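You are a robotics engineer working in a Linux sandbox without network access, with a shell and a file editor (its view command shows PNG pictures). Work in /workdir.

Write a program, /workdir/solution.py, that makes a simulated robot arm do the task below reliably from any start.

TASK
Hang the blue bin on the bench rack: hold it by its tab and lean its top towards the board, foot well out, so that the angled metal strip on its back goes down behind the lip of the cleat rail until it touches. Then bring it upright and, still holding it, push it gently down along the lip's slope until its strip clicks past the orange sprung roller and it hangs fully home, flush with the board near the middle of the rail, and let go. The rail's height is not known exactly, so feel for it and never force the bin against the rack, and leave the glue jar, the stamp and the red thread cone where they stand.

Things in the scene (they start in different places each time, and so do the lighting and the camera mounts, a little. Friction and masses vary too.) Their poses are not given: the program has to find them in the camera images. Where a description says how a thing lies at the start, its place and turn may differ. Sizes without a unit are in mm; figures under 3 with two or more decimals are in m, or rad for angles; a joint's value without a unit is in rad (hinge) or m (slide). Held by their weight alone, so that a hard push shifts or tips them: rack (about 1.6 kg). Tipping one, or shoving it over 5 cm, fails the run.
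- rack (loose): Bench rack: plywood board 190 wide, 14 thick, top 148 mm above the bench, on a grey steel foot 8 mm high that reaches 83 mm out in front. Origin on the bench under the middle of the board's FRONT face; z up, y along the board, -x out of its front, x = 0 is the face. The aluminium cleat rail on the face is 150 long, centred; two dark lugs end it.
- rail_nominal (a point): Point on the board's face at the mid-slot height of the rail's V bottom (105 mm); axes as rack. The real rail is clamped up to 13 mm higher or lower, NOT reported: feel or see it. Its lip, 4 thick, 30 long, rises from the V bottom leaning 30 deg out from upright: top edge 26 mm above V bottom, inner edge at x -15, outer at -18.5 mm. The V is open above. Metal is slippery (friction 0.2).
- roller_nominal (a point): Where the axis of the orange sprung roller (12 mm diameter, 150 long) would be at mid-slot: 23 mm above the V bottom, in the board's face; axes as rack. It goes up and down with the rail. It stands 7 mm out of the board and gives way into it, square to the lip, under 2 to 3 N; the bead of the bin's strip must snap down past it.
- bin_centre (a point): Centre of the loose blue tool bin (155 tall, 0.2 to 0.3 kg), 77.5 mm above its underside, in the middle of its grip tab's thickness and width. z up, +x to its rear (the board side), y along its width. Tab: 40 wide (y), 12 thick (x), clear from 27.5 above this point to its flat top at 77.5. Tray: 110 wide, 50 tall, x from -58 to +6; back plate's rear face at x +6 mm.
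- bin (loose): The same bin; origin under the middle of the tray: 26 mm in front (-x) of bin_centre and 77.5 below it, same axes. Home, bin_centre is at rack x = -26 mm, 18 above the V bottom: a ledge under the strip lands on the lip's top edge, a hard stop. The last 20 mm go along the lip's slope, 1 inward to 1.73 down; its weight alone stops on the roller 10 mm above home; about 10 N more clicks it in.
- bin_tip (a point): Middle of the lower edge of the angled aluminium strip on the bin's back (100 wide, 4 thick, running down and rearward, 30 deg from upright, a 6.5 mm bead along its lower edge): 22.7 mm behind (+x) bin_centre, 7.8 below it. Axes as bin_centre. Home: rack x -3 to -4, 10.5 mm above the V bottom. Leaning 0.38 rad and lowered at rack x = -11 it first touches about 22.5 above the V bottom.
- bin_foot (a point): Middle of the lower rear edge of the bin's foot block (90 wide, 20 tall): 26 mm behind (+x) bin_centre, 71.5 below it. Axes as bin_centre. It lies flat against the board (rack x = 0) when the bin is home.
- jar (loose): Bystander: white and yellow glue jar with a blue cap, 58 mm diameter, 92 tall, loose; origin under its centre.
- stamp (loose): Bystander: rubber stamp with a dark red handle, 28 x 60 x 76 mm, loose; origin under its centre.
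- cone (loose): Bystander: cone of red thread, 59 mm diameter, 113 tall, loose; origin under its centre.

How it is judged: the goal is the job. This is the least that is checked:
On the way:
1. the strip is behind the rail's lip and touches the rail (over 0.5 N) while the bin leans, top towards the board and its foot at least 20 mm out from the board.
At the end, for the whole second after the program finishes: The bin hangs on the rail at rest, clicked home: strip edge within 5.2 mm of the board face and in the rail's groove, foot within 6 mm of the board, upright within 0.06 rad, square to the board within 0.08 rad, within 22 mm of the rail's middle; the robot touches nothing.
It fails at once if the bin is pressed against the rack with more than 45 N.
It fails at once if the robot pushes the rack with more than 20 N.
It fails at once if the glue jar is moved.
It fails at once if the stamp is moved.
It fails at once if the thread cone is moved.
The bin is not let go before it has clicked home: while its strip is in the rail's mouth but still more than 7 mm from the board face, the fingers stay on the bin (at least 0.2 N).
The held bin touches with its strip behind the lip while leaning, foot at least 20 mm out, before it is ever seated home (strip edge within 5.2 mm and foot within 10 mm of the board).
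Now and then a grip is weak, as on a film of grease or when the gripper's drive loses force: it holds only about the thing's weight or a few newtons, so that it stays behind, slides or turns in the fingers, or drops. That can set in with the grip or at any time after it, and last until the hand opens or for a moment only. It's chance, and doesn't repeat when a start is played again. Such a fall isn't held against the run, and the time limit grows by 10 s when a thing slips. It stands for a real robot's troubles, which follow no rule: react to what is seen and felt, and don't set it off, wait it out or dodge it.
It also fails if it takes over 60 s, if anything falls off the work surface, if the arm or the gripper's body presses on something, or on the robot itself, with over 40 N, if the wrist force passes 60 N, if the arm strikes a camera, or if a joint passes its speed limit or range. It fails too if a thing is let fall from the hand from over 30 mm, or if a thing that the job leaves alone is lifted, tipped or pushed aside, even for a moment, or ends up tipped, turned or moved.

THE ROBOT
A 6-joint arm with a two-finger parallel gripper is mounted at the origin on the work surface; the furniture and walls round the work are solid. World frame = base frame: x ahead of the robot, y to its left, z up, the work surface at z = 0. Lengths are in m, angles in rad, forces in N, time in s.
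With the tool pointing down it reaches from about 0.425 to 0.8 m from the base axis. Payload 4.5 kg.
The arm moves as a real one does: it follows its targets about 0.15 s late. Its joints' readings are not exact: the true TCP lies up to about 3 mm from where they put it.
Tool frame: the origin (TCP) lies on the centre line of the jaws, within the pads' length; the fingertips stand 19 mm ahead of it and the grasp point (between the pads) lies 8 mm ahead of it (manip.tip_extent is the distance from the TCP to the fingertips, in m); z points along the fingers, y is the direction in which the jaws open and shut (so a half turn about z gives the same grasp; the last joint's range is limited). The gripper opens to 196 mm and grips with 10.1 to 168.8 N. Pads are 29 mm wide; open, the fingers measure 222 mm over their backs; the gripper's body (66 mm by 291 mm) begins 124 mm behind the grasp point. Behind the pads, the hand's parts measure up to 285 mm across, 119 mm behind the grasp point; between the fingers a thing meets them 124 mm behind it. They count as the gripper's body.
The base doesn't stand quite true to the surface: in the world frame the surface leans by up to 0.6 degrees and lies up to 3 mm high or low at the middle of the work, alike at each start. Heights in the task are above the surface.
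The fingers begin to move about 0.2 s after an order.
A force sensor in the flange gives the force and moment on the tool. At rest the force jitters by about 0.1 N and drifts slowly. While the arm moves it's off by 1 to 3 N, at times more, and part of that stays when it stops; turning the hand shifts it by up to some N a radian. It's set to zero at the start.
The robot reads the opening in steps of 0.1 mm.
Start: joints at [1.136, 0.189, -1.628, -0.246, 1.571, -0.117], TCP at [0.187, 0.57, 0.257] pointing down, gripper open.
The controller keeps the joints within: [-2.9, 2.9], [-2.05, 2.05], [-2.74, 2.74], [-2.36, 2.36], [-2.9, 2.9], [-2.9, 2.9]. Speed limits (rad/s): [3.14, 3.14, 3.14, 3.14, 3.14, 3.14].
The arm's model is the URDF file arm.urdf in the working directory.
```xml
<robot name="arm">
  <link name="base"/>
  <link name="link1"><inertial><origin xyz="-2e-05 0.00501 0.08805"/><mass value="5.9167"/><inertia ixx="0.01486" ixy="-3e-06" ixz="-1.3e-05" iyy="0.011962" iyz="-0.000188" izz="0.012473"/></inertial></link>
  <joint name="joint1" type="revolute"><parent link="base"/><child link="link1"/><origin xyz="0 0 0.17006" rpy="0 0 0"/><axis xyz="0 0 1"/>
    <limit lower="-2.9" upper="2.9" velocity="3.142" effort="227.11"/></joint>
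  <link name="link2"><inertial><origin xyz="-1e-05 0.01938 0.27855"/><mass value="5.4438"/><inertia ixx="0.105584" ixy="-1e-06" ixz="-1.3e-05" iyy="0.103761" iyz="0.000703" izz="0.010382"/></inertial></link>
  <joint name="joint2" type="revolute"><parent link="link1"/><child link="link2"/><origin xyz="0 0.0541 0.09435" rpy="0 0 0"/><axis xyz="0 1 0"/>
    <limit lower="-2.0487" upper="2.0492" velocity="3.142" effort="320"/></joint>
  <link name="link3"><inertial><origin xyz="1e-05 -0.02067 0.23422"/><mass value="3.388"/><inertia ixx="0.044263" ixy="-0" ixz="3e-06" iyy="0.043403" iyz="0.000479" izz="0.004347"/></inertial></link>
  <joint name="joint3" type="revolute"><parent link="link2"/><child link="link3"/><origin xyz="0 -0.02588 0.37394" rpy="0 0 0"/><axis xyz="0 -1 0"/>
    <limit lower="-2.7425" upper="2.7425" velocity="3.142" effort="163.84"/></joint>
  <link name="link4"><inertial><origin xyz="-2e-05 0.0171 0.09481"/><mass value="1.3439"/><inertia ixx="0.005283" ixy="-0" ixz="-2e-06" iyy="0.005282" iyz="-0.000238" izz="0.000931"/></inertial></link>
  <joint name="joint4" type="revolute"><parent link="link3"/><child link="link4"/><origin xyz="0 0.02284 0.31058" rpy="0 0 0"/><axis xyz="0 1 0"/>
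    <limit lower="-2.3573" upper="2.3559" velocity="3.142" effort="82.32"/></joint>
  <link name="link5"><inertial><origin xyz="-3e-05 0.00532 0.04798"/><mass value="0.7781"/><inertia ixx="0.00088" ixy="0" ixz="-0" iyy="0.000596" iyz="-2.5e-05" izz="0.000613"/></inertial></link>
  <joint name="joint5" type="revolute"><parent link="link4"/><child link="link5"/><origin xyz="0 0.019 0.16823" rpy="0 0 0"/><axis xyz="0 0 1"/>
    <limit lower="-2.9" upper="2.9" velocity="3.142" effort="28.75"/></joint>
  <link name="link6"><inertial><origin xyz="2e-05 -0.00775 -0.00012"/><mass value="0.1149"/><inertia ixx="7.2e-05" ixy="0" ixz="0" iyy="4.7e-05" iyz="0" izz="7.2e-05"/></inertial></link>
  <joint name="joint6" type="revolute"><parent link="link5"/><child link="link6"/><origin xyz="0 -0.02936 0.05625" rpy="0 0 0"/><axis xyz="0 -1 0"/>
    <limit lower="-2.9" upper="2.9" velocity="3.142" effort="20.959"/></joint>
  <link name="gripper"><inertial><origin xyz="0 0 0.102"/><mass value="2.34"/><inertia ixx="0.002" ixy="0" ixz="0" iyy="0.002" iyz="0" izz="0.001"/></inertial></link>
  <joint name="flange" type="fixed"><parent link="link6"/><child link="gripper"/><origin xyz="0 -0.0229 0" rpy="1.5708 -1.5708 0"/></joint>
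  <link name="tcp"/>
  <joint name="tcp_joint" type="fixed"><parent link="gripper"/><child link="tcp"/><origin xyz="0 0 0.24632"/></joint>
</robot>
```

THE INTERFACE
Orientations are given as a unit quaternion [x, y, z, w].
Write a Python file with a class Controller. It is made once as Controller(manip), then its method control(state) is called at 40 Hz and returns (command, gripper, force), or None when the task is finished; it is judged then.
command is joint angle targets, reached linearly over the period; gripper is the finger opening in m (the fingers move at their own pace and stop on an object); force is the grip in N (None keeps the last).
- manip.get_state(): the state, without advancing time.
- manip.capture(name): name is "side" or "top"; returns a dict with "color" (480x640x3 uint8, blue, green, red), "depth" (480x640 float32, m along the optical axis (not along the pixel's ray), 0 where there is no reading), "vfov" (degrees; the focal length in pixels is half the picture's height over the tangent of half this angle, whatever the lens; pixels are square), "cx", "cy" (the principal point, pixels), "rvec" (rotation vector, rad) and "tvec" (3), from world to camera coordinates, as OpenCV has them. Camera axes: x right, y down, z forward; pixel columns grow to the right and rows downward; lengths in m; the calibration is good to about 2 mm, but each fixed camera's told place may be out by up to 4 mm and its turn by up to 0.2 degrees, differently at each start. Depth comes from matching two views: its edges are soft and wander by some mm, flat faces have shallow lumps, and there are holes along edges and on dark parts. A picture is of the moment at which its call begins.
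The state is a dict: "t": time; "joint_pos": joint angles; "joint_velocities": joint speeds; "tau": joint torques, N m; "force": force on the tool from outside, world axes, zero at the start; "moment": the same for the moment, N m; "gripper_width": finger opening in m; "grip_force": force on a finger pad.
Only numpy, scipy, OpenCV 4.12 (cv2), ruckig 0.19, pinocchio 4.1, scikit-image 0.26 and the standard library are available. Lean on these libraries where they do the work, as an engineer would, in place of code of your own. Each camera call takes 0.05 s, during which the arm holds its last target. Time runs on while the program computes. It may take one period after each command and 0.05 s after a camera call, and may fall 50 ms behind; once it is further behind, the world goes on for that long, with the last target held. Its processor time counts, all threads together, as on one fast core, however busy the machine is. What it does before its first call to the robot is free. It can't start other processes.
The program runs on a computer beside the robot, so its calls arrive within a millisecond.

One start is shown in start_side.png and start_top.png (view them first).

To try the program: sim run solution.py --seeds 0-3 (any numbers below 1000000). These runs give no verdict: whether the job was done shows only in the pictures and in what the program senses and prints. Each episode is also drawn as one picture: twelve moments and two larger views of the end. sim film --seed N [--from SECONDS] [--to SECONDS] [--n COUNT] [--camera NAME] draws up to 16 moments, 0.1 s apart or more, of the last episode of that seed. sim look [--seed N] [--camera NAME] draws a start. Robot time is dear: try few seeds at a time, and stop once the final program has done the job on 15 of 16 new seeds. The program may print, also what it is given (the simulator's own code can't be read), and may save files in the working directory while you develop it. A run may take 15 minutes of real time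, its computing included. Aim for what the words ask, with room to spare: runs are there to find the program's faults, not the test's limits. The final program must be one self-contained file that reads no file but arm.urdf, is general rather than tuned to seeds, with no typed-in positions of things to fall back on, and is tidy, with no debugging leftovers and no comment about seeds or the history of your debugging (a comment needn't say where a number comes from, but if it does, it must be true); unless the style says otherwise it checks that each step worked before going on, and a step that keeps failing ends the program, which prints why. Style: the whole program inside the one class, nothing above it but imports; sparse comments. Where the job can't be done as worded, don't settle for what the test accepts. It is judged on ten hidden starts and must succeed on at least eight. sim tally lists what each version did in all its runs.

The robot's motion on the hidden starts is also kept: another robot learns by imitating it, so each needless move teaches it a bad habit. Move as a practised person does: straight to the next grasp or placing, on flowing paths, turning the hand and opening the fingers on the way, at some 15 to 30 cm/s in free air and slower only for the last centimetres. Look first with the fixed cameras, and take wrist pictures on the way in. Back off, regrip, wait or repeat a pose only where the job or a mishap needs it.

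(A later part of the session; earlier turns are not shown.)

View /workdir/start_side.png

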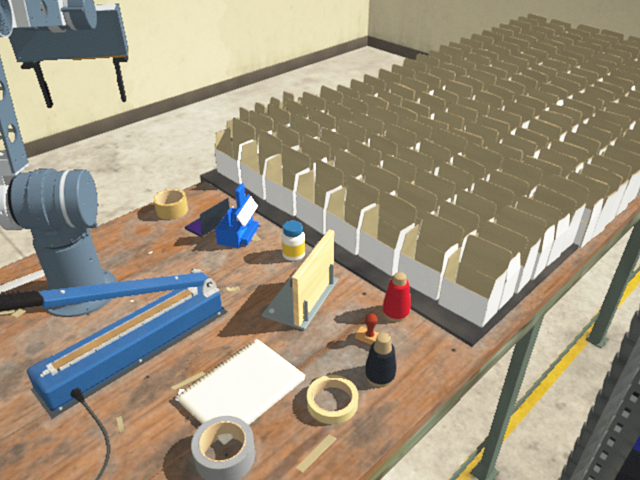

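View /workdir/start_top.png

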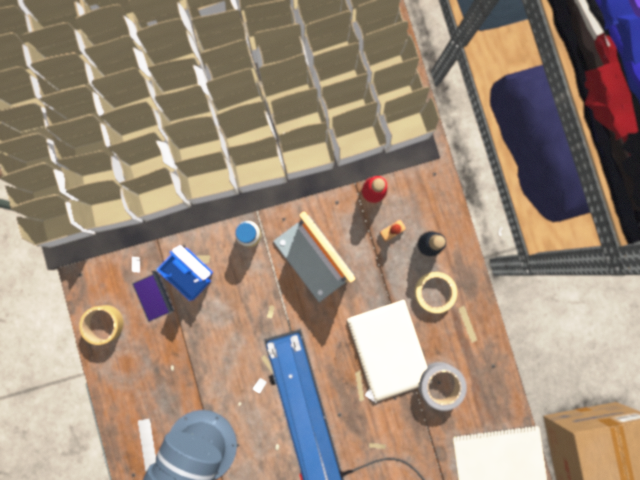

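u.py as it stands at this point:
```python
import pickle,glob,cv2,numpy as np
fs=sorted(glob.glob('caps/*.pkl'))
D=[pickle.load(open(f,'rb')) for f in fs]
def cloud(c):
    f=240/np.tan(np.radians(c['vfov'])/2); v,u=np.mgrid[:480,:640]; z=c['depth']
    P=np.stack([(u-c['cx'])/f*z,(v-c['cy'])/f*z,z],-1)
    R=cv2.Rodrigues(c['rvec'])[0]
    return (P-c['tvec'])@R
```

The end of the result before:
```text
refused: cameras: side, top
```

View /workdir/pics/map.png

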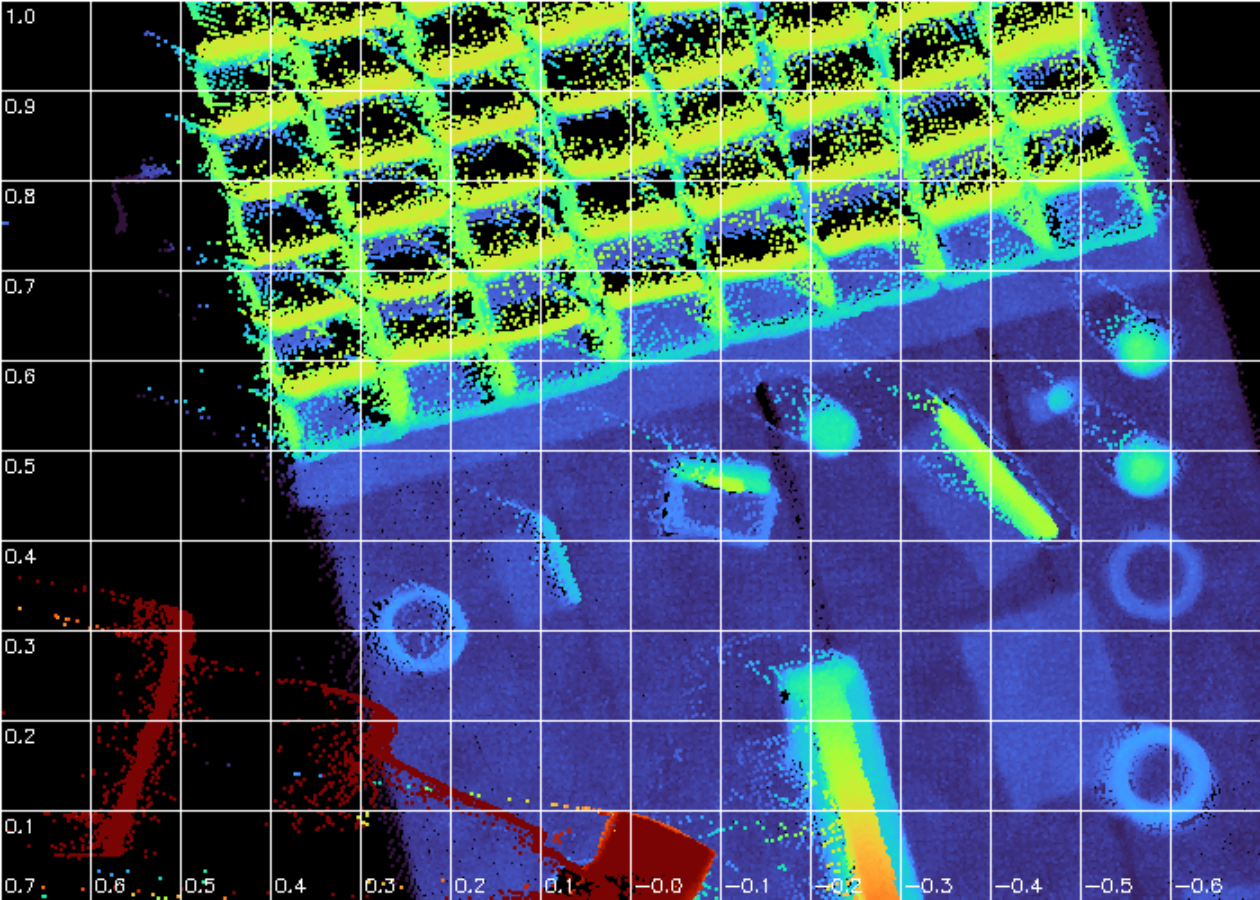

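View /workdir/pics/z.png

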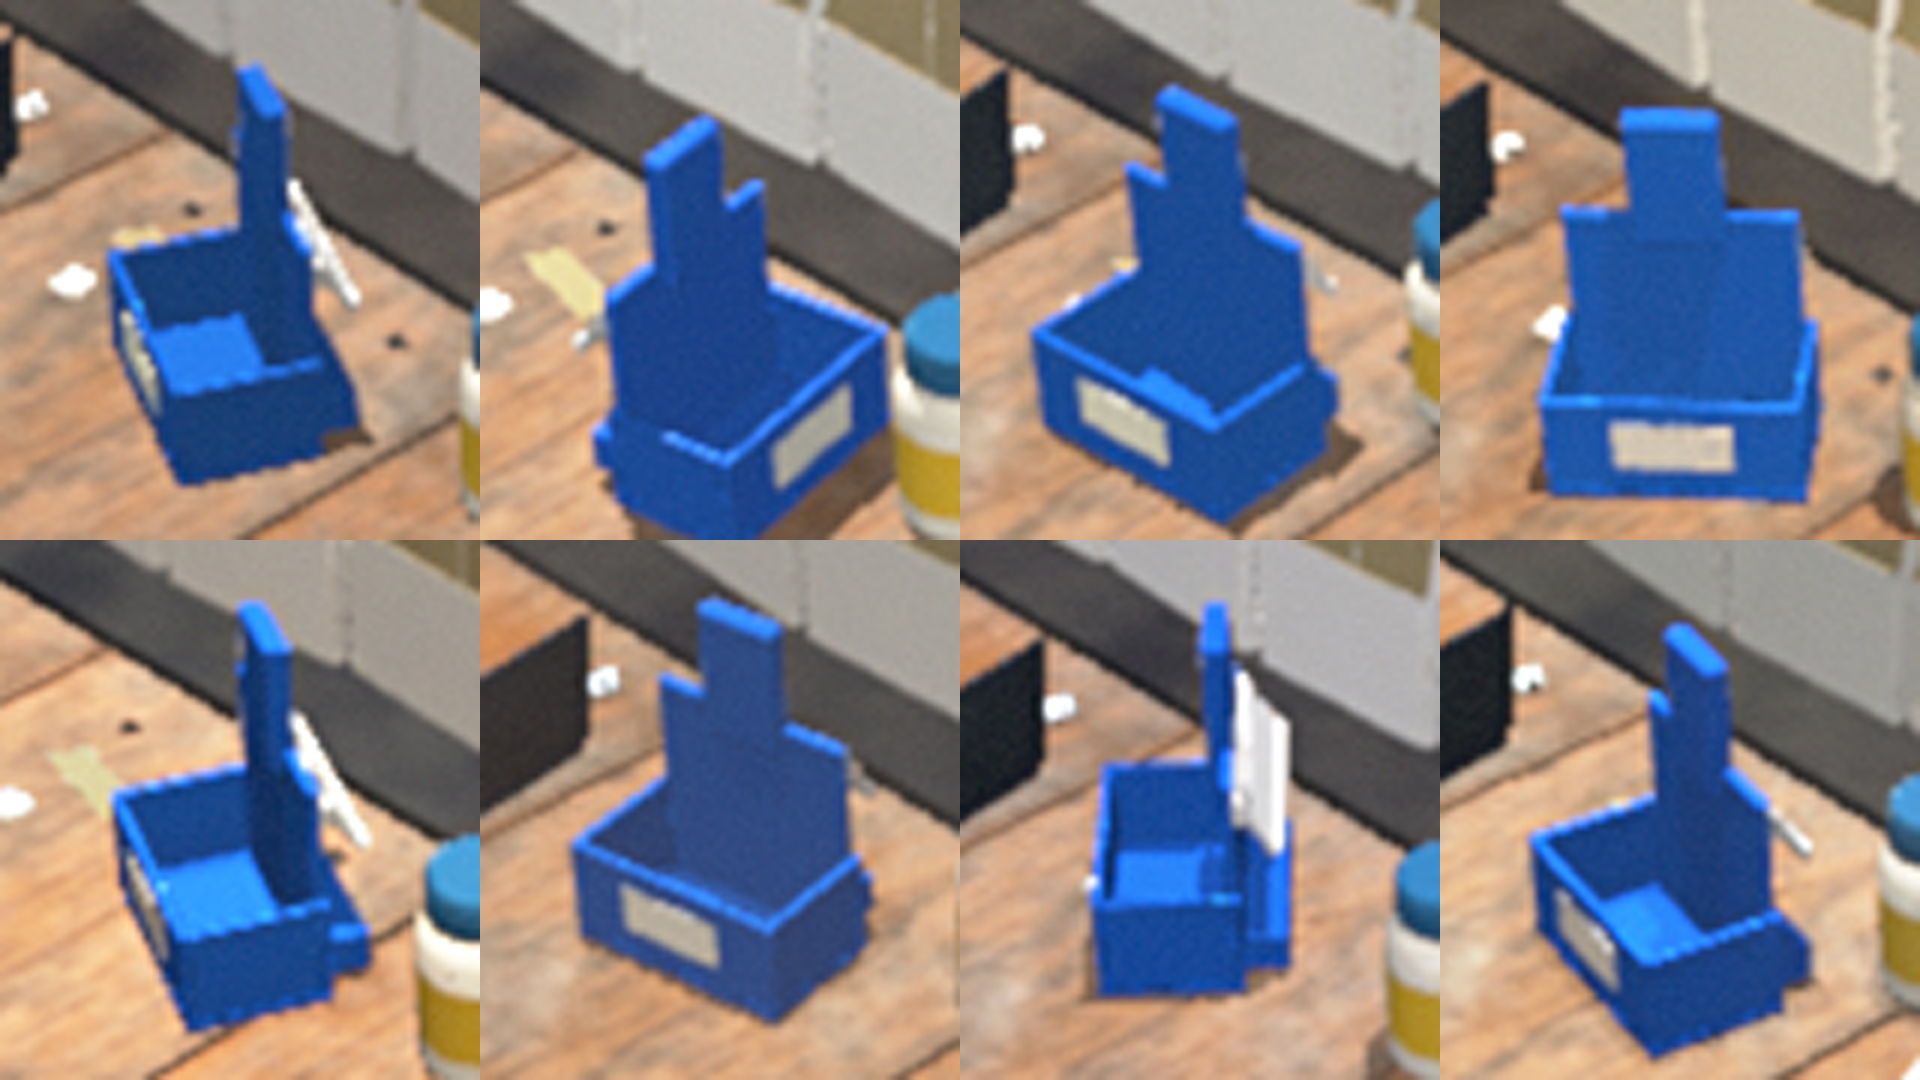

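```bash
cd /workdir; cat > per.py <<'E'
import cv2
import numpy as np
from scipy.spatial import cKDTree
from scipy.spatial.transform import Rotation
from types import SimpleNamespace

class P:
    def __init__(self):
        strip = self.box((-2, 2), (-50, 50), (0, 36), self.pose((.0227, 0, -.0078), pitch=-np.pi / 6))
        self.bin_model = self.model([
            self.box((-6, 6), (-20, 20), (20, 77.5)),
            self.box((0, 6), (-50, 50), (-77.5, 27.5)),
            self.box((-58, 6), (-55, 55), (-77.5, -73.5)),
            self.box((-58, -54), (-55, 55), (-77.5, -27.5)),
            self.box((-58, 6), (-55, -51), (-77.5, -27.5)),
            self.box((-58, 6), (51, 55), (-77.5, -27.5)),
            self.box((6, 26), (-45, 45), (-71.5, -51.5))], [strip])
        self.rack_model = self.model([
            self.box((0, 14), (-95, 95), (8, 148))],
            [self.box((-18, 0), (-80, 80), (100, 128))])

    @staticmethod
    def pose(at=(0, 0, 0), yaw=0.0, pitch=0.0):
        T = np.eye(4)
        T[:3, :3] = Rotation.from_euler("ZY", [yaw, pitch]).as_matrix()
        T[:3, 3] = at
        return T

    @staticmethod
    def apply(T, points):
        return points @ T[:3, :3].T + T[:3, 3]

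    def box(self, x, y, z, frame=np.eye(4)):
        span = np.array([x, y, z]) / 1000
        return frame @ self.pose(span.mean(1)), (span[:, 1] - span[:, 0]) / 2

    def model(self, boxes, screens):
        edges, along, faces, normals, margins = [], [], [], [], []
        for T, half in boxes:
            ticks = [np.linspace(-h, h, 2 * max(1, round(h / .004)) + 1)[1::2] * 1 for h in half]
            ticks = [(np.arange(n) * 2 + 1 - n) / n * h for h in half for n in [int(np.ceil(h / .0025))]]
            for a in range(3):
                b, c = (a + 1) % 3, (a + 2) % 3
                grid = [[-h, h] for h in half]
                grid[a] = ticks[a]
                p = np.stack(np.meshgrid(*grid), -1).reshape(-1, 3)
                edges.append(self.apply(T, p))
                along.append(np.tile(T[:3, a], (len(p), 1)))
                grid = list(ticks)
                grid[a] = [-half[a], half[a]]
                p = np.stack(np.meshgrid(*grid), -1).reshape(-1, 3)
                faces.append(self.apply(T, p))
                normals.append(np.sign(p[:, [a]]) * T[:3, a])
                margins.append((half - abs(p))[:, [b, c]].min(1))
        inner = np.concatenate(margins) > .007
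        faces = np.vstack(faces)
        return SimpleNamespace(
            frames=np.array([np.linalg.inv(T) for T, _ in boxes + screens]),
            halves=np.array([h for _, h in boxes + screens]), own=len(boxes),
            edges=np.vstack(edges), along=np.vstack(along), skin=cKDTree(faces),
            faces=faces[inner][::2], normals=np.vstack(normals)[inner][::2])

    def view(self, shot):
        T = np.eye(4)
        T[:3, :3], T[:3, 3] = cv2.Rodrigues(np.array(shot["rvec"], float))[0], shot["tvec"]
        color = shot["color"].astype(np.float32)
        b, _, r = cv2.split(color)
        return SimpleNamespace(
            T=T, inv=np.linalg.inv(T), color=color, depth=shot["depth"], blue=(b - r) / (b + r + 30),
            f=len(color) / 2 / np.tan(np.radians(shot["vfov"]) / 2), c=np.array([shot["cx"], shot["cy"]]))

    def project(self, view, points):
        p = self.apply(view.T, points)
        return p[:, :2] / p[:, 2:] * view.f + view.c

    def unproject(self, view, pixels, depth):
        rays = np.c_[(pixels - view.c) / view.f, np.ones(len(pixels))]
        return self.apply(view.inv, rays * depth[:, None])

    def cloud(self, view, mask):
        v, u = np.nonzero(mask & (view.depth > 0))
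        return self.unproject(view, np.c_[u, v], view.depth[v, u]), (v, u)

    @staticmethod
    def sample(image, pixels, mode=cv2.INTER_LINEAR):
        pixels = pixels.astype(np.float32)
        return cv2.remap(image, pixels[..., 0], pixels[..., 1], mode)

    def cast(self, model, eye, points):
        """Per box, the share of the way from eye to each point at which the ray enters it."""
        R = model.frames[:, :3, :3]
        start = (R @ eye + model.frames[:, :3, 3])[:, :, None]
        inverse = 1 / (R @ (points - eye).T + 1e-12)
        mid, reach = -start * inverse, model.halves[:, :, None] * abs(inverse)
        near, far = (mid - reach).max(1), (mid + reach).min(1)
        return np.where(near < far, near, np.inf)

    def fit(self, view, model, T, spread, outline, reaches=(6, 4, 2.5, 2.5), dbg=None):
        """Refine pose T on colour edges and face depths; spread: how far it may shift and turn, in its own axes."""
        total = np.zeros(6)
        for reach in reaches:
            eye = self.apply(np.linalg.inv(T), view.inv[:3, 3])
            ray = model.edges - eye
            across = np.cross(ray, model.along)
            size = np.linalg.norm(across, axis=1)
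            seen = (self.cast(model, eye, model.edges).min(0) > .999) & (size > .3 * np.linalg.norm(ray, axis=1))
            p, n = model.edges[seen], across[seen] / size[seen, None]
            if outline:
                hits = [self.cast(model, eye, p + s * n) for s in (.001, -.001, .005, -.005)]
                a, b, far_a, far_b = [np.isfinite(h.min(0)) & (h.argmin(0) < model.own) for h in hits]
                keep = (a != b) & ~np.where(a, far_b, far_a)
                p, n = p[keep], (n * np.where(a, -1, 1)[:, None])[keep]
            at = self.project(view, self.apply(T, p))
            step = self.project(view, self.apply(T, p + .001 * n)) - at
            scale = .001 / np.linalg.norm(step, axis=1)
            offsets = np.arange(-reach - 1, reach + 1.1, .5)
            lines = at[:, None] + offsets[:, None] * (step * scale[:, None] / .001)[:, None]
            profile = self.sample(view.blue if outline else view.color, lines)
            slope = profile[:, :-2] - profile[:, 2:]
            slope = slope / .08 if outline else np.linalg.norm(slope, axis=2) / 12
            inner = slope[:, 1:-1]
            peaks = np.where((inner >= slope[:, :-2]) & (inner > slope[:, 2:]), inner, 0)
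            k = (peaks * np.exp(-.5 * (offsets[2:-2] / reach * (1 if outline else 1.5)) ** 2)).argmax(1)
            i = np.arange(len(k))
            l, m, r = slope[i, k], slope[i, k + 1], slope[i, k + 2]
            found = peaks[i, k] > 1
            gap = (offsets[k + 2] + .25 * (l - r) / np.minimum(l - 2 * m + r, -1e-6)) * scale
            rows, errors = [np.c_[n, np.cross(p, n)][found]], [gap[found]]
            if dbg is not None: dbg[:] = [at, found, gap]

            ray = model.faces - eye
            ray /= np.linalg.norm(ray, axis=1)[:, None]
            seen = np.nonzero((ray * model.normals).sum(1) < -.35)[0]
            for shift in np.vstack([np.zeros(3), .008 * np.vstack([view.T[:2, :3], -view.T[:2, :3]]) @ T[:3, :3]]):
                seen = seen[abs(self.cast(model, eye, model.faces[seen] + shift).min(0) - 1) < (.012 if shift.any() else .001)]
            if len(seen):
                q, n = model.faces[seen], model.normals[seen]
                px = self.project(view, self.apply(T, q))
                z = self.sample(view.depth, px[None], cv2.INTER_NEAREST)[0]
                off = ((self.apply(np.linalg.inv(T), self.unproject(view, px, z)) - q) * n).sum(1)
                rows.append(.3 * np.c_[n, np.cross(q, n)][abs(off) < .02])
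                errors.append(.3 * off[abs(off) < .02])
            J, e, move = np.vstack(rows), np.concatenate(errors), np.zeros(6)
            prior = (.003 / np.array(spread)) ** 2
            for width in (.004, .002, .001, .001):
                w = 1 / (1 + ((e - J @ move) / width) ** 2)
                move = np.linalg.solve(J.T * w @ J + np.diag(prior), J.T @ (w * e) - prior * total)
            total += move
            delta = self.pose(move[:3])
            delta[:3, :3] = Rotation.from_rotvec(move[3:]).as_matrix()
            T = T @ delta
        return T, np.mean(found & (abs(gap) < .002))

    def find_bin(self, view):
        b, g, r = cv2.split(view.color)
        mask = (view.blue > .35) & (g < .72 * b) & (g > r)
        count, labels, stats, _ = cv2.connectedComponentsWithStats(mask.astype(np.uint8))
        best = None, 0
        for k in np.nonzero((stats[:, 4] > 400) & (stats[:, 4] < 4000))[0]:
            points, _ = self.cloud(view, labels == k)
            points = points[np.linalg.norm(points - np.median(points, 0), axis=1) < .12]
            if len(points) < 300 or not .11 < np.percentile(points[:, 2], 99) < .18:
                continue
            tab = np.median(points[points[:, 2] > np.percentile(points[:, 2], 96)], 0)
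            points = points[::len(points) // 150]
            tries = []
            for yaw in np.arange(0, 2 * np.pi, np.pi / 12):
                T = self.pose((tab[0], tab[1], .0775), yaw)
                d = self.bin_model.skin.query(self.apply(np.linalg.inv(T), points), distance_upper_bound=.015)[0]
                tries.append((np.minimum(d, .015).mean(), yaw))
            for _, yaw in sorted(tries)[:2]:
                T, score = self.fit(view, self.bin_model, self.pose((tab[0], tab[1], .0775), yaw), (.05, .05, .01, .003, .003, 1), True, (8, 6, 4, 2.5, 2.5))
                if score > best[1]:
                    best = T, score
        return best

    def find_rack(self, view):
        points, (v, u) = self.cloud(view, view.depth > 0)
        high = (points[:, 2] > .1) & (points[:, 2] < .17)
        mask = np.zeros(view.depth.shape, np.uint8)
        mask[v[high], u[high]] = 1
        count, labels, stats, _ = cv2.connectedComponentsWithStats(mask)
        best = None, 0
        for k in np.nonzero((stats[:, 4] > 500) & (stats[:, 4] < 3000))[0]:
            p, where = self.cloud(view, labels == k)
            b, g, r = view.color[where].T
            orange = (g < .75 * r) & (b < .45 * r)
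            wood = (g > .8 * r) & (b < .85 * g) & (p[:, 2] > .135)
            if orange.sum() < 40 or wood.sum() < 150:
                continue
            top = p[wood, :2]
            normal = np.linalg.eigh(np.cov(top.T))[1][:, 0]
            normal *= np.sign(normal @ (top.mean(0) - p[orange, :2].mean(0)))
            T = self.pose((*(top.mean(0) - .007 * normal), 0), np.arctan2(normal[1], normal[0]))
            T, score = self.fit(view, self.rack_model, T, (.05, .05, .003, .001, .001, 1), False, (4, 3, 2.5, 2.5))
            if score > best[1]:
                best = T, score
        return best
E
cat > t.py <<'E'
from u import D
from per import *
import time
p=P(); np.set_printoptions(precision=1,suppress=True,linewidth=200)
def s(T): return np.r_[T[:3,3]*1000,np.degrees(np.arctan2(T[1,0],T[0,0]))]
def ov(v,m,T,out):
    dbg=[]; p.fit(v,m,T,[1e-6]*6,out,(2.5,),dbg); at,f,g=dbg
    c=((at.min(0)+at.max(0))/2).astype(int); x0,y0=c-55
    im=cv2.resize(v.color[y0:y0+110,x0:x0+110].astype(np.uint8),None,fx=4,fy=4,interpolation=cv2.INTER_CUBIC)
    for a,ff,gg in zip(at,f,g): cv2.circle(im,tuple(np.round((a-[x0,y0]+.5)*4-.5).astype(int).tolist()),1,(0,255,0) if ff and abs(gg)<.002 else (0,0,255),-1)
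    return im
rows=[];orth=[]
for d in D:
    t,sd=p.view(d['top']),p.view(d['side'])
    t0=time.time(); B,sb=p.find_bin(t); t1=time.time(); R,sr=p.find_rack(t); t2=time.time(); B2,sb2=p.find_bin(sd)
    R0=R.copy(); R0[:3,3]+=B2[:3,3]-B[:3,3]
    t3=time.time();R2,sr2=p.fit(sd,p.rack_model,R0,(.02,.02,.02,.001,.001,.01),False,(4,3,2.5,2.5));t4=time.time()
    print(s(B),s(R),'|',s(B2)-s(B),s(R2)-s(R),np.round([sb,sb2,sr,sr2],2)*100,np.array([t1-t0,t2-t1,t4-t3])*1000)
    rows.append(np.hstack([ov(t,p.bin_model,B,1),ov(sd,p.bin_model,B2,1),ov(t,p.rack_model,R,0),ov(sd,p.rack_model,R2,0)]))
    g=np.stack(np.meshgrid(np.arange(-100,50,.33),np.arange(-110,110,.33),[8]),-1)[:,:,0]/1000
    im=p.sample(t.color,p.project(t,p.apply(R,g.reshape(-1,3))).reshape(*g.shape[:2],2)).astype(np.uint8)
    orth.append(im)
cv2.imwrite('pics/o1.png',np.vstack(rows[:4]));cv2.imwrite('pics/o2.png',np.vstack(rows[4:]));cv2.imwrite('pics/o3.png',np.hstack(orth[:4]))
E
OMP_NUM_THREADS=1 python3 t.py
```

View /workdir/pics/o1.png

```text
[ 459.1 -101.9   76.6   -8.8] [ 470.7 -402.7    0.3  -48.8] | [ 1.4 -2.5  2.4 -1.9] [ -7.  -11.1   9.5   0.1] [93. 74. 99. 65.] [23.6 47.9  3.2]
Traceback (most recent call last):
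  File "/workdir/t.py", line 16, in <module>
    R0=R.copy(); R0[:3,3]+=B2[:3,3]-B[:3,3]
                                    ~^^^^^^
TypeError: 'NoneType' object is not subscriptable
```

```text
The path /workdir/pics/o1.png does not exist. Please provide a valid path.
```

```bash
cd /workdir; cat > t2.py <<'E'
from u import D
from per import *
p=P()
for d in D:
  for n in ('top','side'):
    view=p.view(d[n]); b, g, r = cv2.split(view.color)
    mask = (view.blue > .35) & (g < .72 * b) & (g > r)
    count, labels, stats, _ = cv2.connectedComponentsWithStats(mask.astype(np.uint8))
    print(n,[(stats[k].tolist(),np.percentile(p.cloud(view,labels==k)[0][:,2],99).round(3).item()) for k in range(1,count) if stats[k,4]>300], p.find_bin(view)[1])
E
python3 t2.py
```

```text
top [([605, 0, 35, 74, 1276], 0.326), ([226, 254, 46, 30, 466], 0.154), ([282, 339, 67, 141, 3998], 0.22)] 0.9333333333333333
side [([255, 199, 41, 69, 1367], 0.149), ([47, 267, 186, 131, 6936], 0.233)] 0.745
top [([598, 0, 42, 101, 1719], 0.323), ([247, 232, 43, 49, 1176], 0.151), ([282, 339, 68, 141, 3806], 0.217)] 0
side [([265, 215, 49, 73, 1905], 0.155), ([48, 281, 185, 140, 7799], 0.24)] 0.8287292817679558
top [([603, 0, 37, 54, 998], 0.315), ([224, 266, 51, 37, 1221], 0.158), ([282, 347, 62, 133, 3529], 0.212)] 0.9823529411764705
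side [([238, 201, 51, 72, 1886], 0.152), ([49, 272, 185, 140, 7655], 0.237)] 0.9016393442622951
top [([606, 0, 34, 66, 1267], 0.322), ([217, 245, 48, 50, 1318], 0.154), ([276, 352, 68, 128, 2764], 0.217)] 0.8456375838926175
side [([245, 192, 46, 65, 2083], 0.15), ([57, 263, 162, 93, 1968], 0.236), ([51, 283, 182, 118, 4548], 0.073)] 0.9351851851851852
top [([589, 0, 51, 79, 1921], 0.323), ([234, 249, 47, 31, 580], 0.152), ([279, 343, 67, 137, 4349], 0.213)] 0.9504950495049505
side [([272, 206, 42, 71, 1419], 0.156), ([47, 273, 191, 137, 7667], 0.241)] 0.8280542986425339
top [([587, 0, 53, 111, 2095], 0.323), ([199, 269, 52, 42, 699], 0.15), ([276, 353, 66, 127, 4085], 0.202)] 0.9391891891891891
side [([228, 195, 49, 69, 1576], 0.152), ([40, 287, 166, 107, 1729], 0.076), ([49, 289, 139, 76, 574], 0.084)] 0.9351351351351351
top [([595, 0, 45, 110, 1791], 0.331), ([191, 246, 50, 42, 1002], 0.157), ([275, 354, 61, 126, 3462], 0.224)] 0.8571428571428571
side [([251, 191, 33, 65, 1139], 0.147), ([50, 270, 189, 134, 8152], 0.238)] 0.8960396039603961
top [([599, 0, 41, 105, 1789], 0.326), ([208, 262, 48, 29, 1197], 0.149), ([270, 338, 69, 142, 4558], 0.211)] 0.9428571428571428
side [([242, 199, 46, 72, 1606], 0.151), ([40, 267, 192, 132, 7981], 0.238)] 0.8415300546448088
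```

```bash
cd /workdir; sed -i 's/mask = (view.blue > .35) & (g < .72 \* b) & (g > r)/mask = (view.blue > .33) \& (g > r)/' per.py; cat > t2.py <<'E'
from u import D
from per import *
p=P()
view=p.view(D[1]['top'])
f=p.fit
def g(*a):
    r=f(*a); print(a[2].round(3),r); return r
p.fit=g
print(p.find_bin(view))
print(view.color[255,250:292:2].astype(int).T)
print(D[0]['top']['color'][268,224:276:2].astype(int).T)
E
python3 t2.py
```

```text
(None, 0)
[[254 254 227 130 151 163 165 164 164 165 164 163 164 172 197 231 195  83
   64  64  64]
 [211 176 117  65  78  84  85  86  86  86  86  85  85  89 103 131 121  89
   82  82  83]
 [162 102  58  29  38  43  43  42  43  45  43  43  42  45  52  74 102 112
  109 108 111]]
[[151 230 161 241 254 254 254 254 254 254 254 254 254 254 254 254 254 254
  254 254 254 254 254 244 143 128]
 [151 149  89 152 188 191 191 190 190 194 192 193 194 194 194 195 196 196
  197 196 198 199 190 151 103 145]
 [180 117  50  91 115 117 118 118 117 121 120 121 121 122 122 121 121 123
  124 122 124 124 117  85 102 174]]
```

```bash
cd /workdir; sed -i 's/view.blue > .33/view.blue > .25/; s/np.linalg.norm(points - np.median(points, 0), axis=1) < .12/np.linalg.norm((points - np.median(points, 0))[:, :2], axis=1) < .1/' per.py; OMP_NUM_THREADS=1 python3 t.py
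```

View /workdir/pics/o1.png

View /workdir/pics/o3.png

```text
[ 459.  -101.9   77.2   -8.7] [ 470.7 -402.7    0.3  -48.8] | [ 1.5 -2.5  1.8 -1.9] [ -8.1 -12.7  10.8   0.1] [93. 74. 99. 64.] [20.2 31.5  2.9]
[ 458.1 -125.9   75.4  114.3] [ 497.3 -418.2    0.4  -65.6] | [-4.8 -0.1  9.9  2. ] [  5.3  14.9 -11.8   0.3] [ 94.  83. 100.  92.] [17.2 25.5  3.1]
[439.2 -86.2  77.9  18.2] [ 497.6 -367.3    0.3  -68.3] | [-3.6 -0.3  0.8 -1.8] [-4.7  1.2 -3.1  0.2] [ 98.  90. 100.  82.] [17.5 31.6  3.7]
[437.  -72.1  78.9  56.1] [ 470.9 -324.8    0.2  -36.2] | [ 5.1 -8.8 -0.6 -0.5] [ 4.6 -6.2 -4.5  0.1] [85. 92. 98. 86.] [20.4 28.   2.8]
[ 478.8 -128.2   74.4  -10.1] [ 467.5 -403.4    0.2  -61.1] | [-0.9  0.3  6.4 -0.6] [ 6.6 11.8 -9.4  0.3] [ 95.  83. 100.  73.] [18.  25.9  3. ]
[436.4 -40.9  68.8  25.7] [ 469.7 -382.5    0.3  -65.9] | [ 3.8 -3.4  9.6 -1.7] [ 0.8 -6.1 -0.8  0.3] [95. 93. 99. 90.] [18.9 24.5  3.3]
[455.3 -40.9  76.9 -27.7] [ 491.8 -389.8    0.   -55.8] | [2.8 2.1 5.  1.4] [ 3.4  4.7 -1.9 -0. ] [ 86.  90. 100.  82.] [17.1 22.4  2.8]
[438.7 -83.8  73.5   3.6] [ 457.2 -337.4    0.1  -52.6] | [-2.9 -1.6  6.8 -2.4] [-0.9  7.  -6.9  0. ] [94. 85. 96. 80.] [18.1 26.1  2.8]
```

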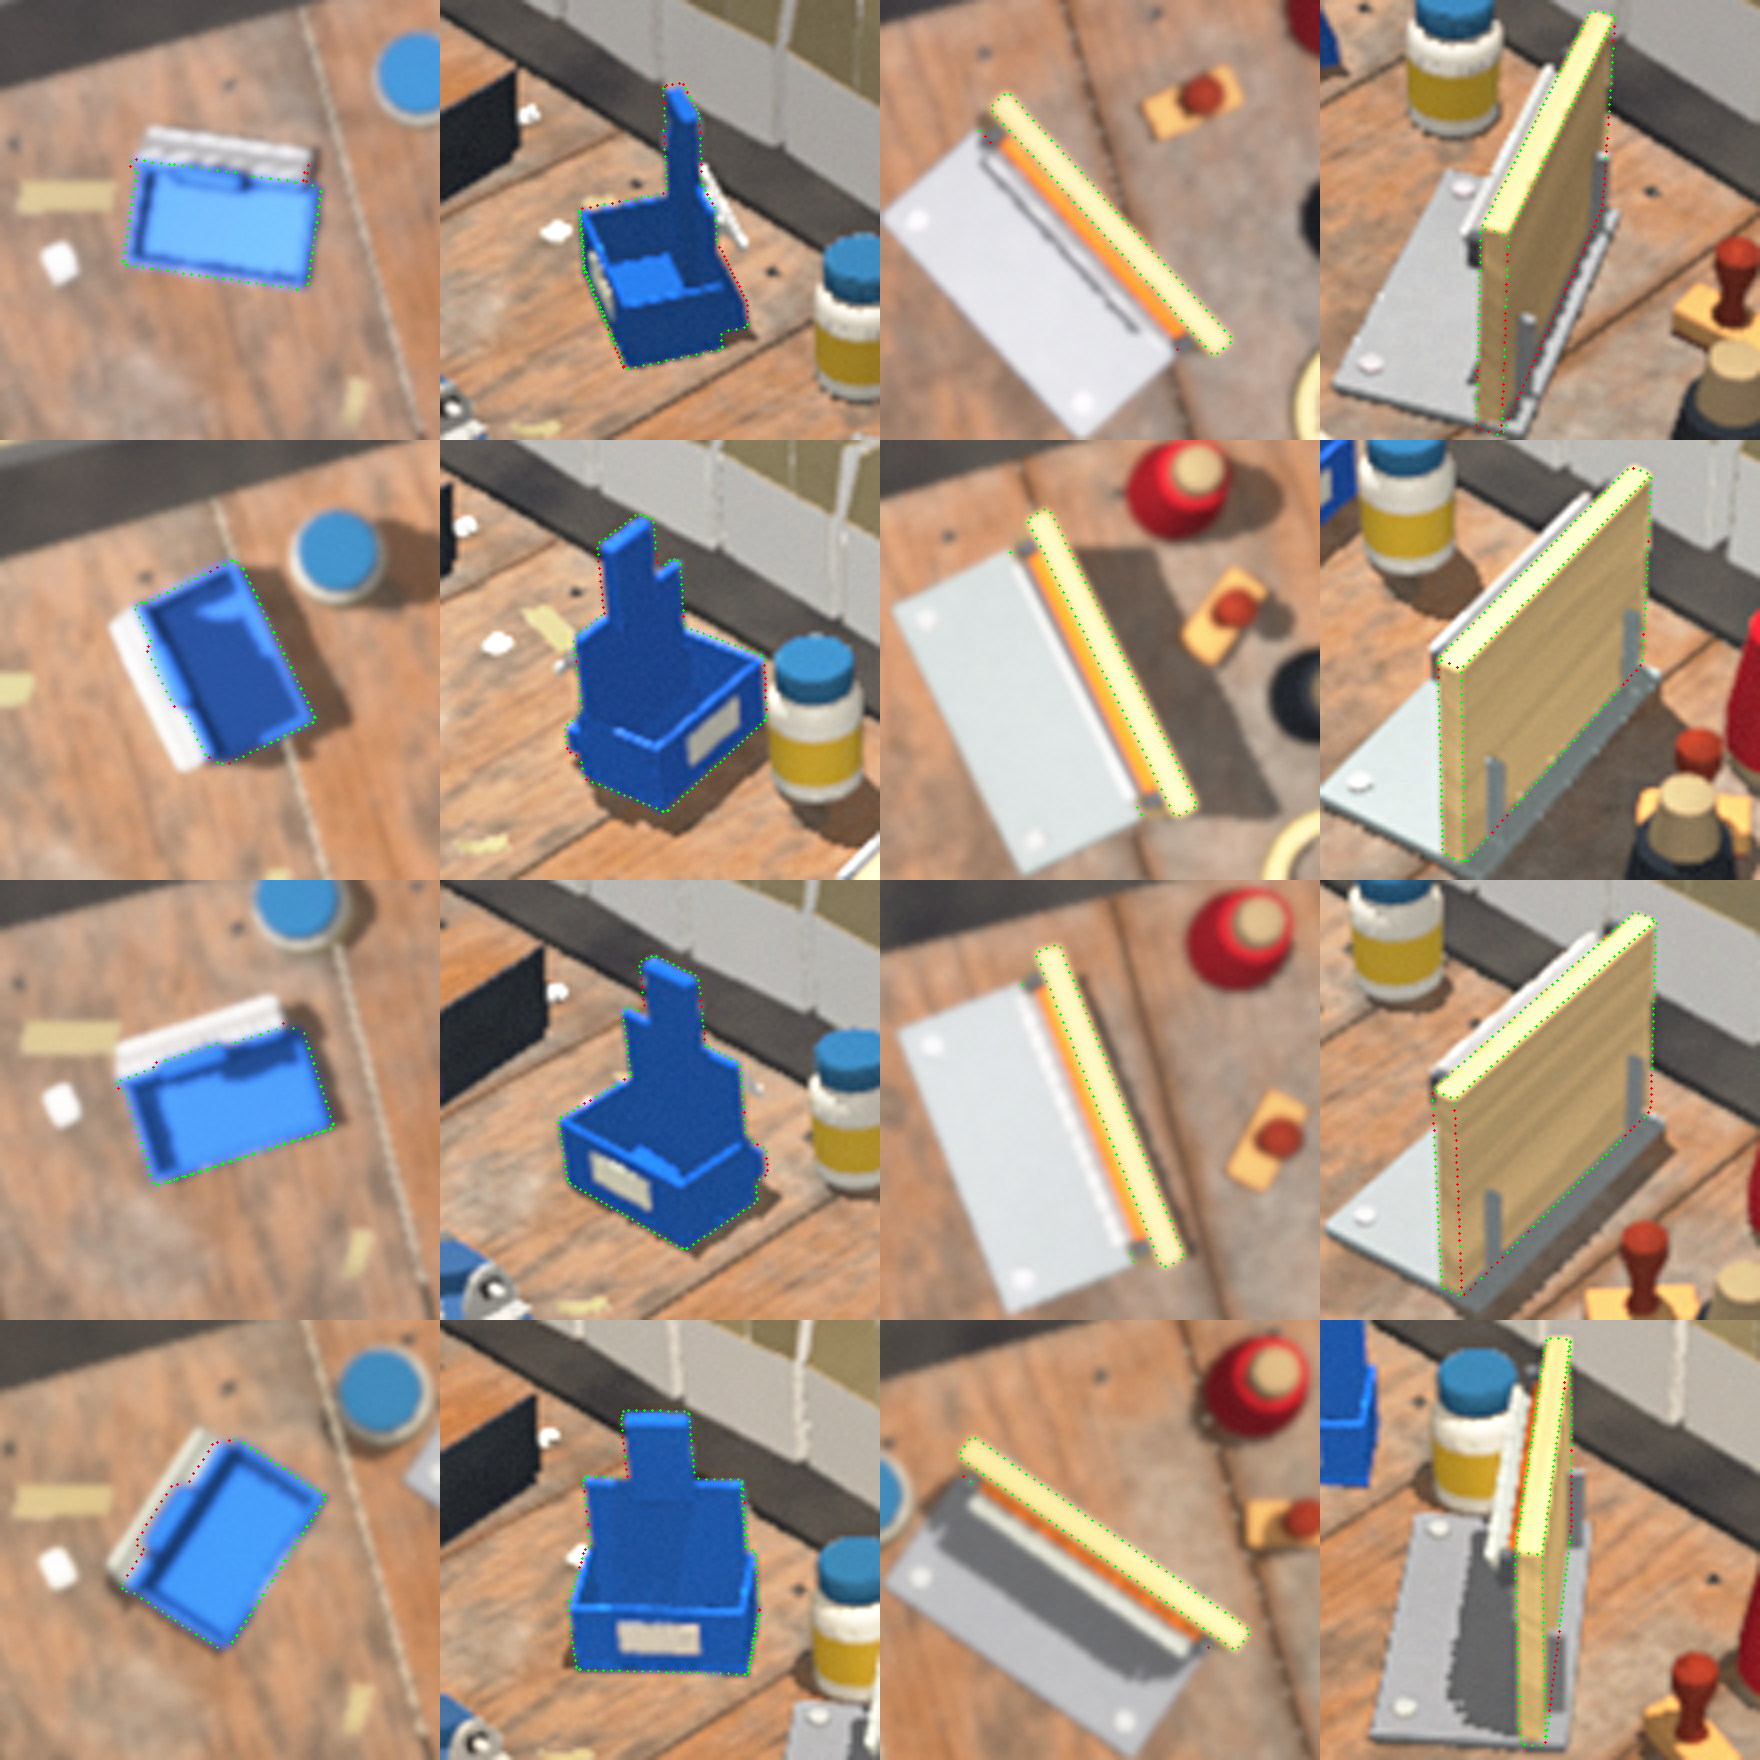

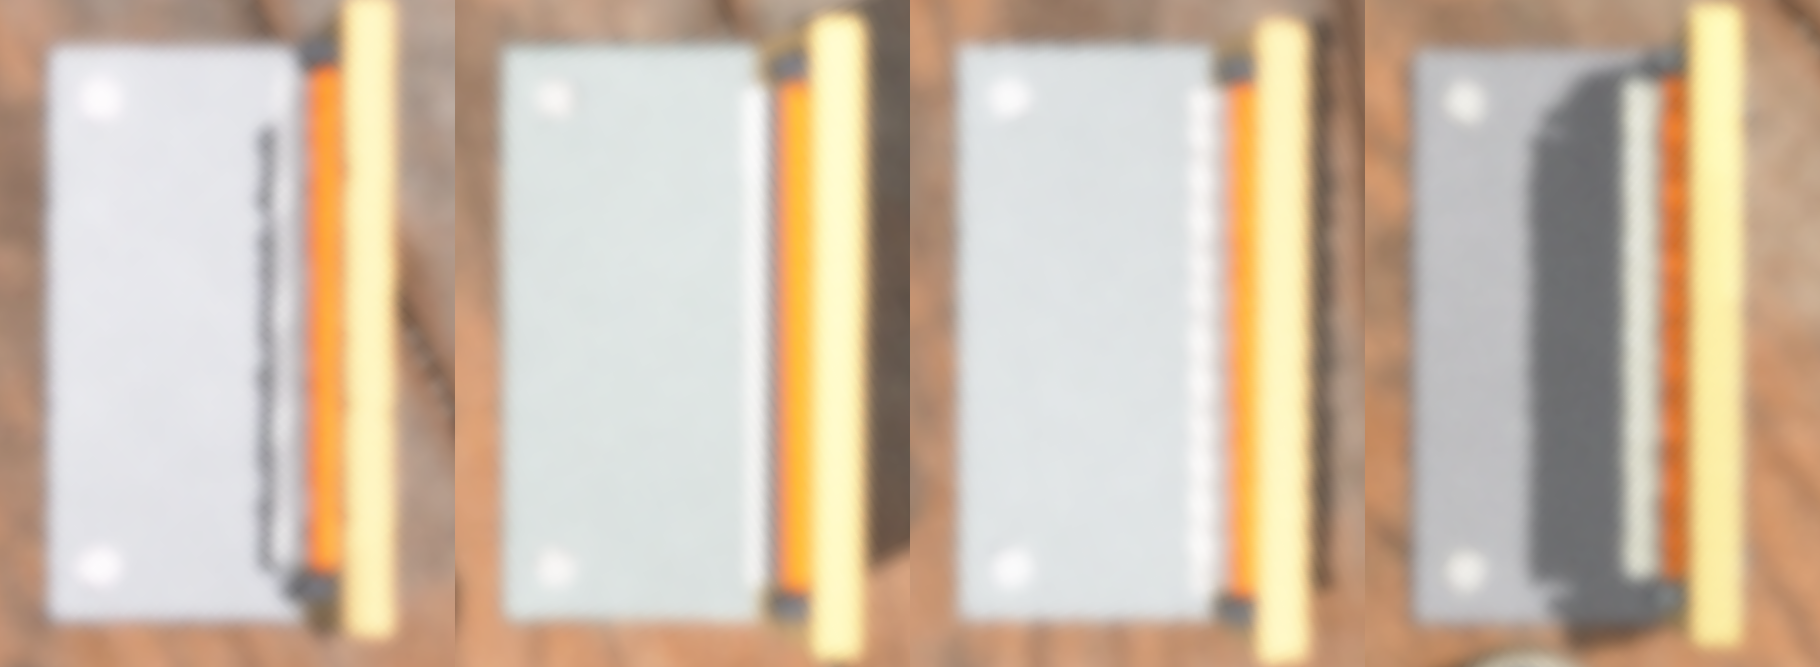

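```bash
cd /workdir; python3 - <<'E'
s=open('per.py').read()
s=s.replace("self.box((0, 14), (-95, 95), (8, 148))],","self.box((0, 14), (-95, 95), (8, 148)), self.box((-83, 26), (-95, 95), (0, 8))],")
s=s.replace("total = np.zeros(6)","total = np.zeros(7)")
s=s.replace("[np.c_[n, np.cross(p, n)][found]]","[np.c_[n, np.cross(p, n), np.full(len(p), outline)][found]]")
s=s.replace("rows.append(.3 * np.c_[n, np.cross(q, n)][abs(off) < .02])","rows.append(.5 * np.c_[n, np.cross(q, n), np.zeros(len(q))][abs(off) < .03])")
s=s.replace("errors.append(.3 * off[abs(off) < .02])","errors.append(.5 * off[abs(off) < .03])")
s=s.replace("np.concatenate(errors), np.zeros(6)","np.concatenate(errors), np.zeros(7)")
s=s.replace("np.array(spread))","np.r_[spread, .002])")
s=s.replace("(.004, .002, .001, .001)","(.005, .003, .0015, .0015)")
s=s.replace("total += move","total[:6] += move[:6]").replace("from_rotvec(move[3:])","from_rotvec(move[3:6])")
s=s.replace("abs(gap) < .002))","abs(gap - move[6]) < .002))")
s=s.replace("[inner][::2]","[inner]")
s=s.replace("(.05, .05, .003, .001, .001, 1)","(.05, .05, .01, .002, .002, 1)")
open('per.py','w').write(s)
E
OMP_NUM_THREADS=1 python3 t.py
```

View /workdir/pics/o2.png

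```text
[ 459.  -102.6   83.1   -8.7] [ 470.2 -402.     3.9  -48.8] | [ 1.1 -1.9 -4.6 -0.5] [-0.4 -1.5 -3.1  0.1] [93. 98. 98. 74.] [22.6 39.1  5.3]
[ 458.1 -126.1   75.1  114.3] [ 497.1 -417.6   -3.4  -65.7] | [-3.9 -0.  10.2  0.6] [-3.7 -0.1  7.5  0.7] [93. 92. 86. 80.] [21.2 27.9  5.5]
[439.2 -87.   84.4  18.1] [ 497.  -366.4    3.8  -68.3] | [-3.7  0.3 -5.7 -0.7] [-6.4 -1.  -4.3 -0.5] [ 98.  98. 100.  61.] [21.9 32.4  6.7]
[437.2 -73.7  79.2  56. ] [ 470.9 -323.6   -0.4  -36.1] | [ 5.  -7.6 -1.  -0.4] [ 3.9 -8.4 -1.1 -0. ] [ 88. 100.  97.  89.] [22.  27.1  5.3]
[ 478.7 -128.7   78.3  -10. ] [ 467.6 -403.5   -2.2  -61. ] | [-1.4 -0.   3.  -0. ] [-1.4 -1.   5.4  0.6] [100.  92.  99.  79.] [22.1 27.1  5.5]
[436.4 -43.4  81.6  25.5] [ 468.8 -381.9   -0.1  -66.2] | [ 3.9 -1.3 -3.2 -0.9] [ 2.1 -5.8 -0.1  0.4] [94. 96. 97. 89.] [21.3 26.2  6.1]
[455.2 -41.9  83.1 -27.6] [ 491.8 -389.2    4.3  -55.7] | [ 2.8  2.3 -1.   1.1] [ 1.   1.3 -2.   0.1] [ 88.  97. 100.  76.] [23.1 24.8  5. ]
[438.7 -84.7  79.4   3.6] [ 457.6 -336.9   -0.3  -52.7] | [-3.2 -1.2  1.5 -1.3] [-5.   0.3  0.9  0.2] [93. 95. 98. 81.] [20.8 28.6  5.2]
```

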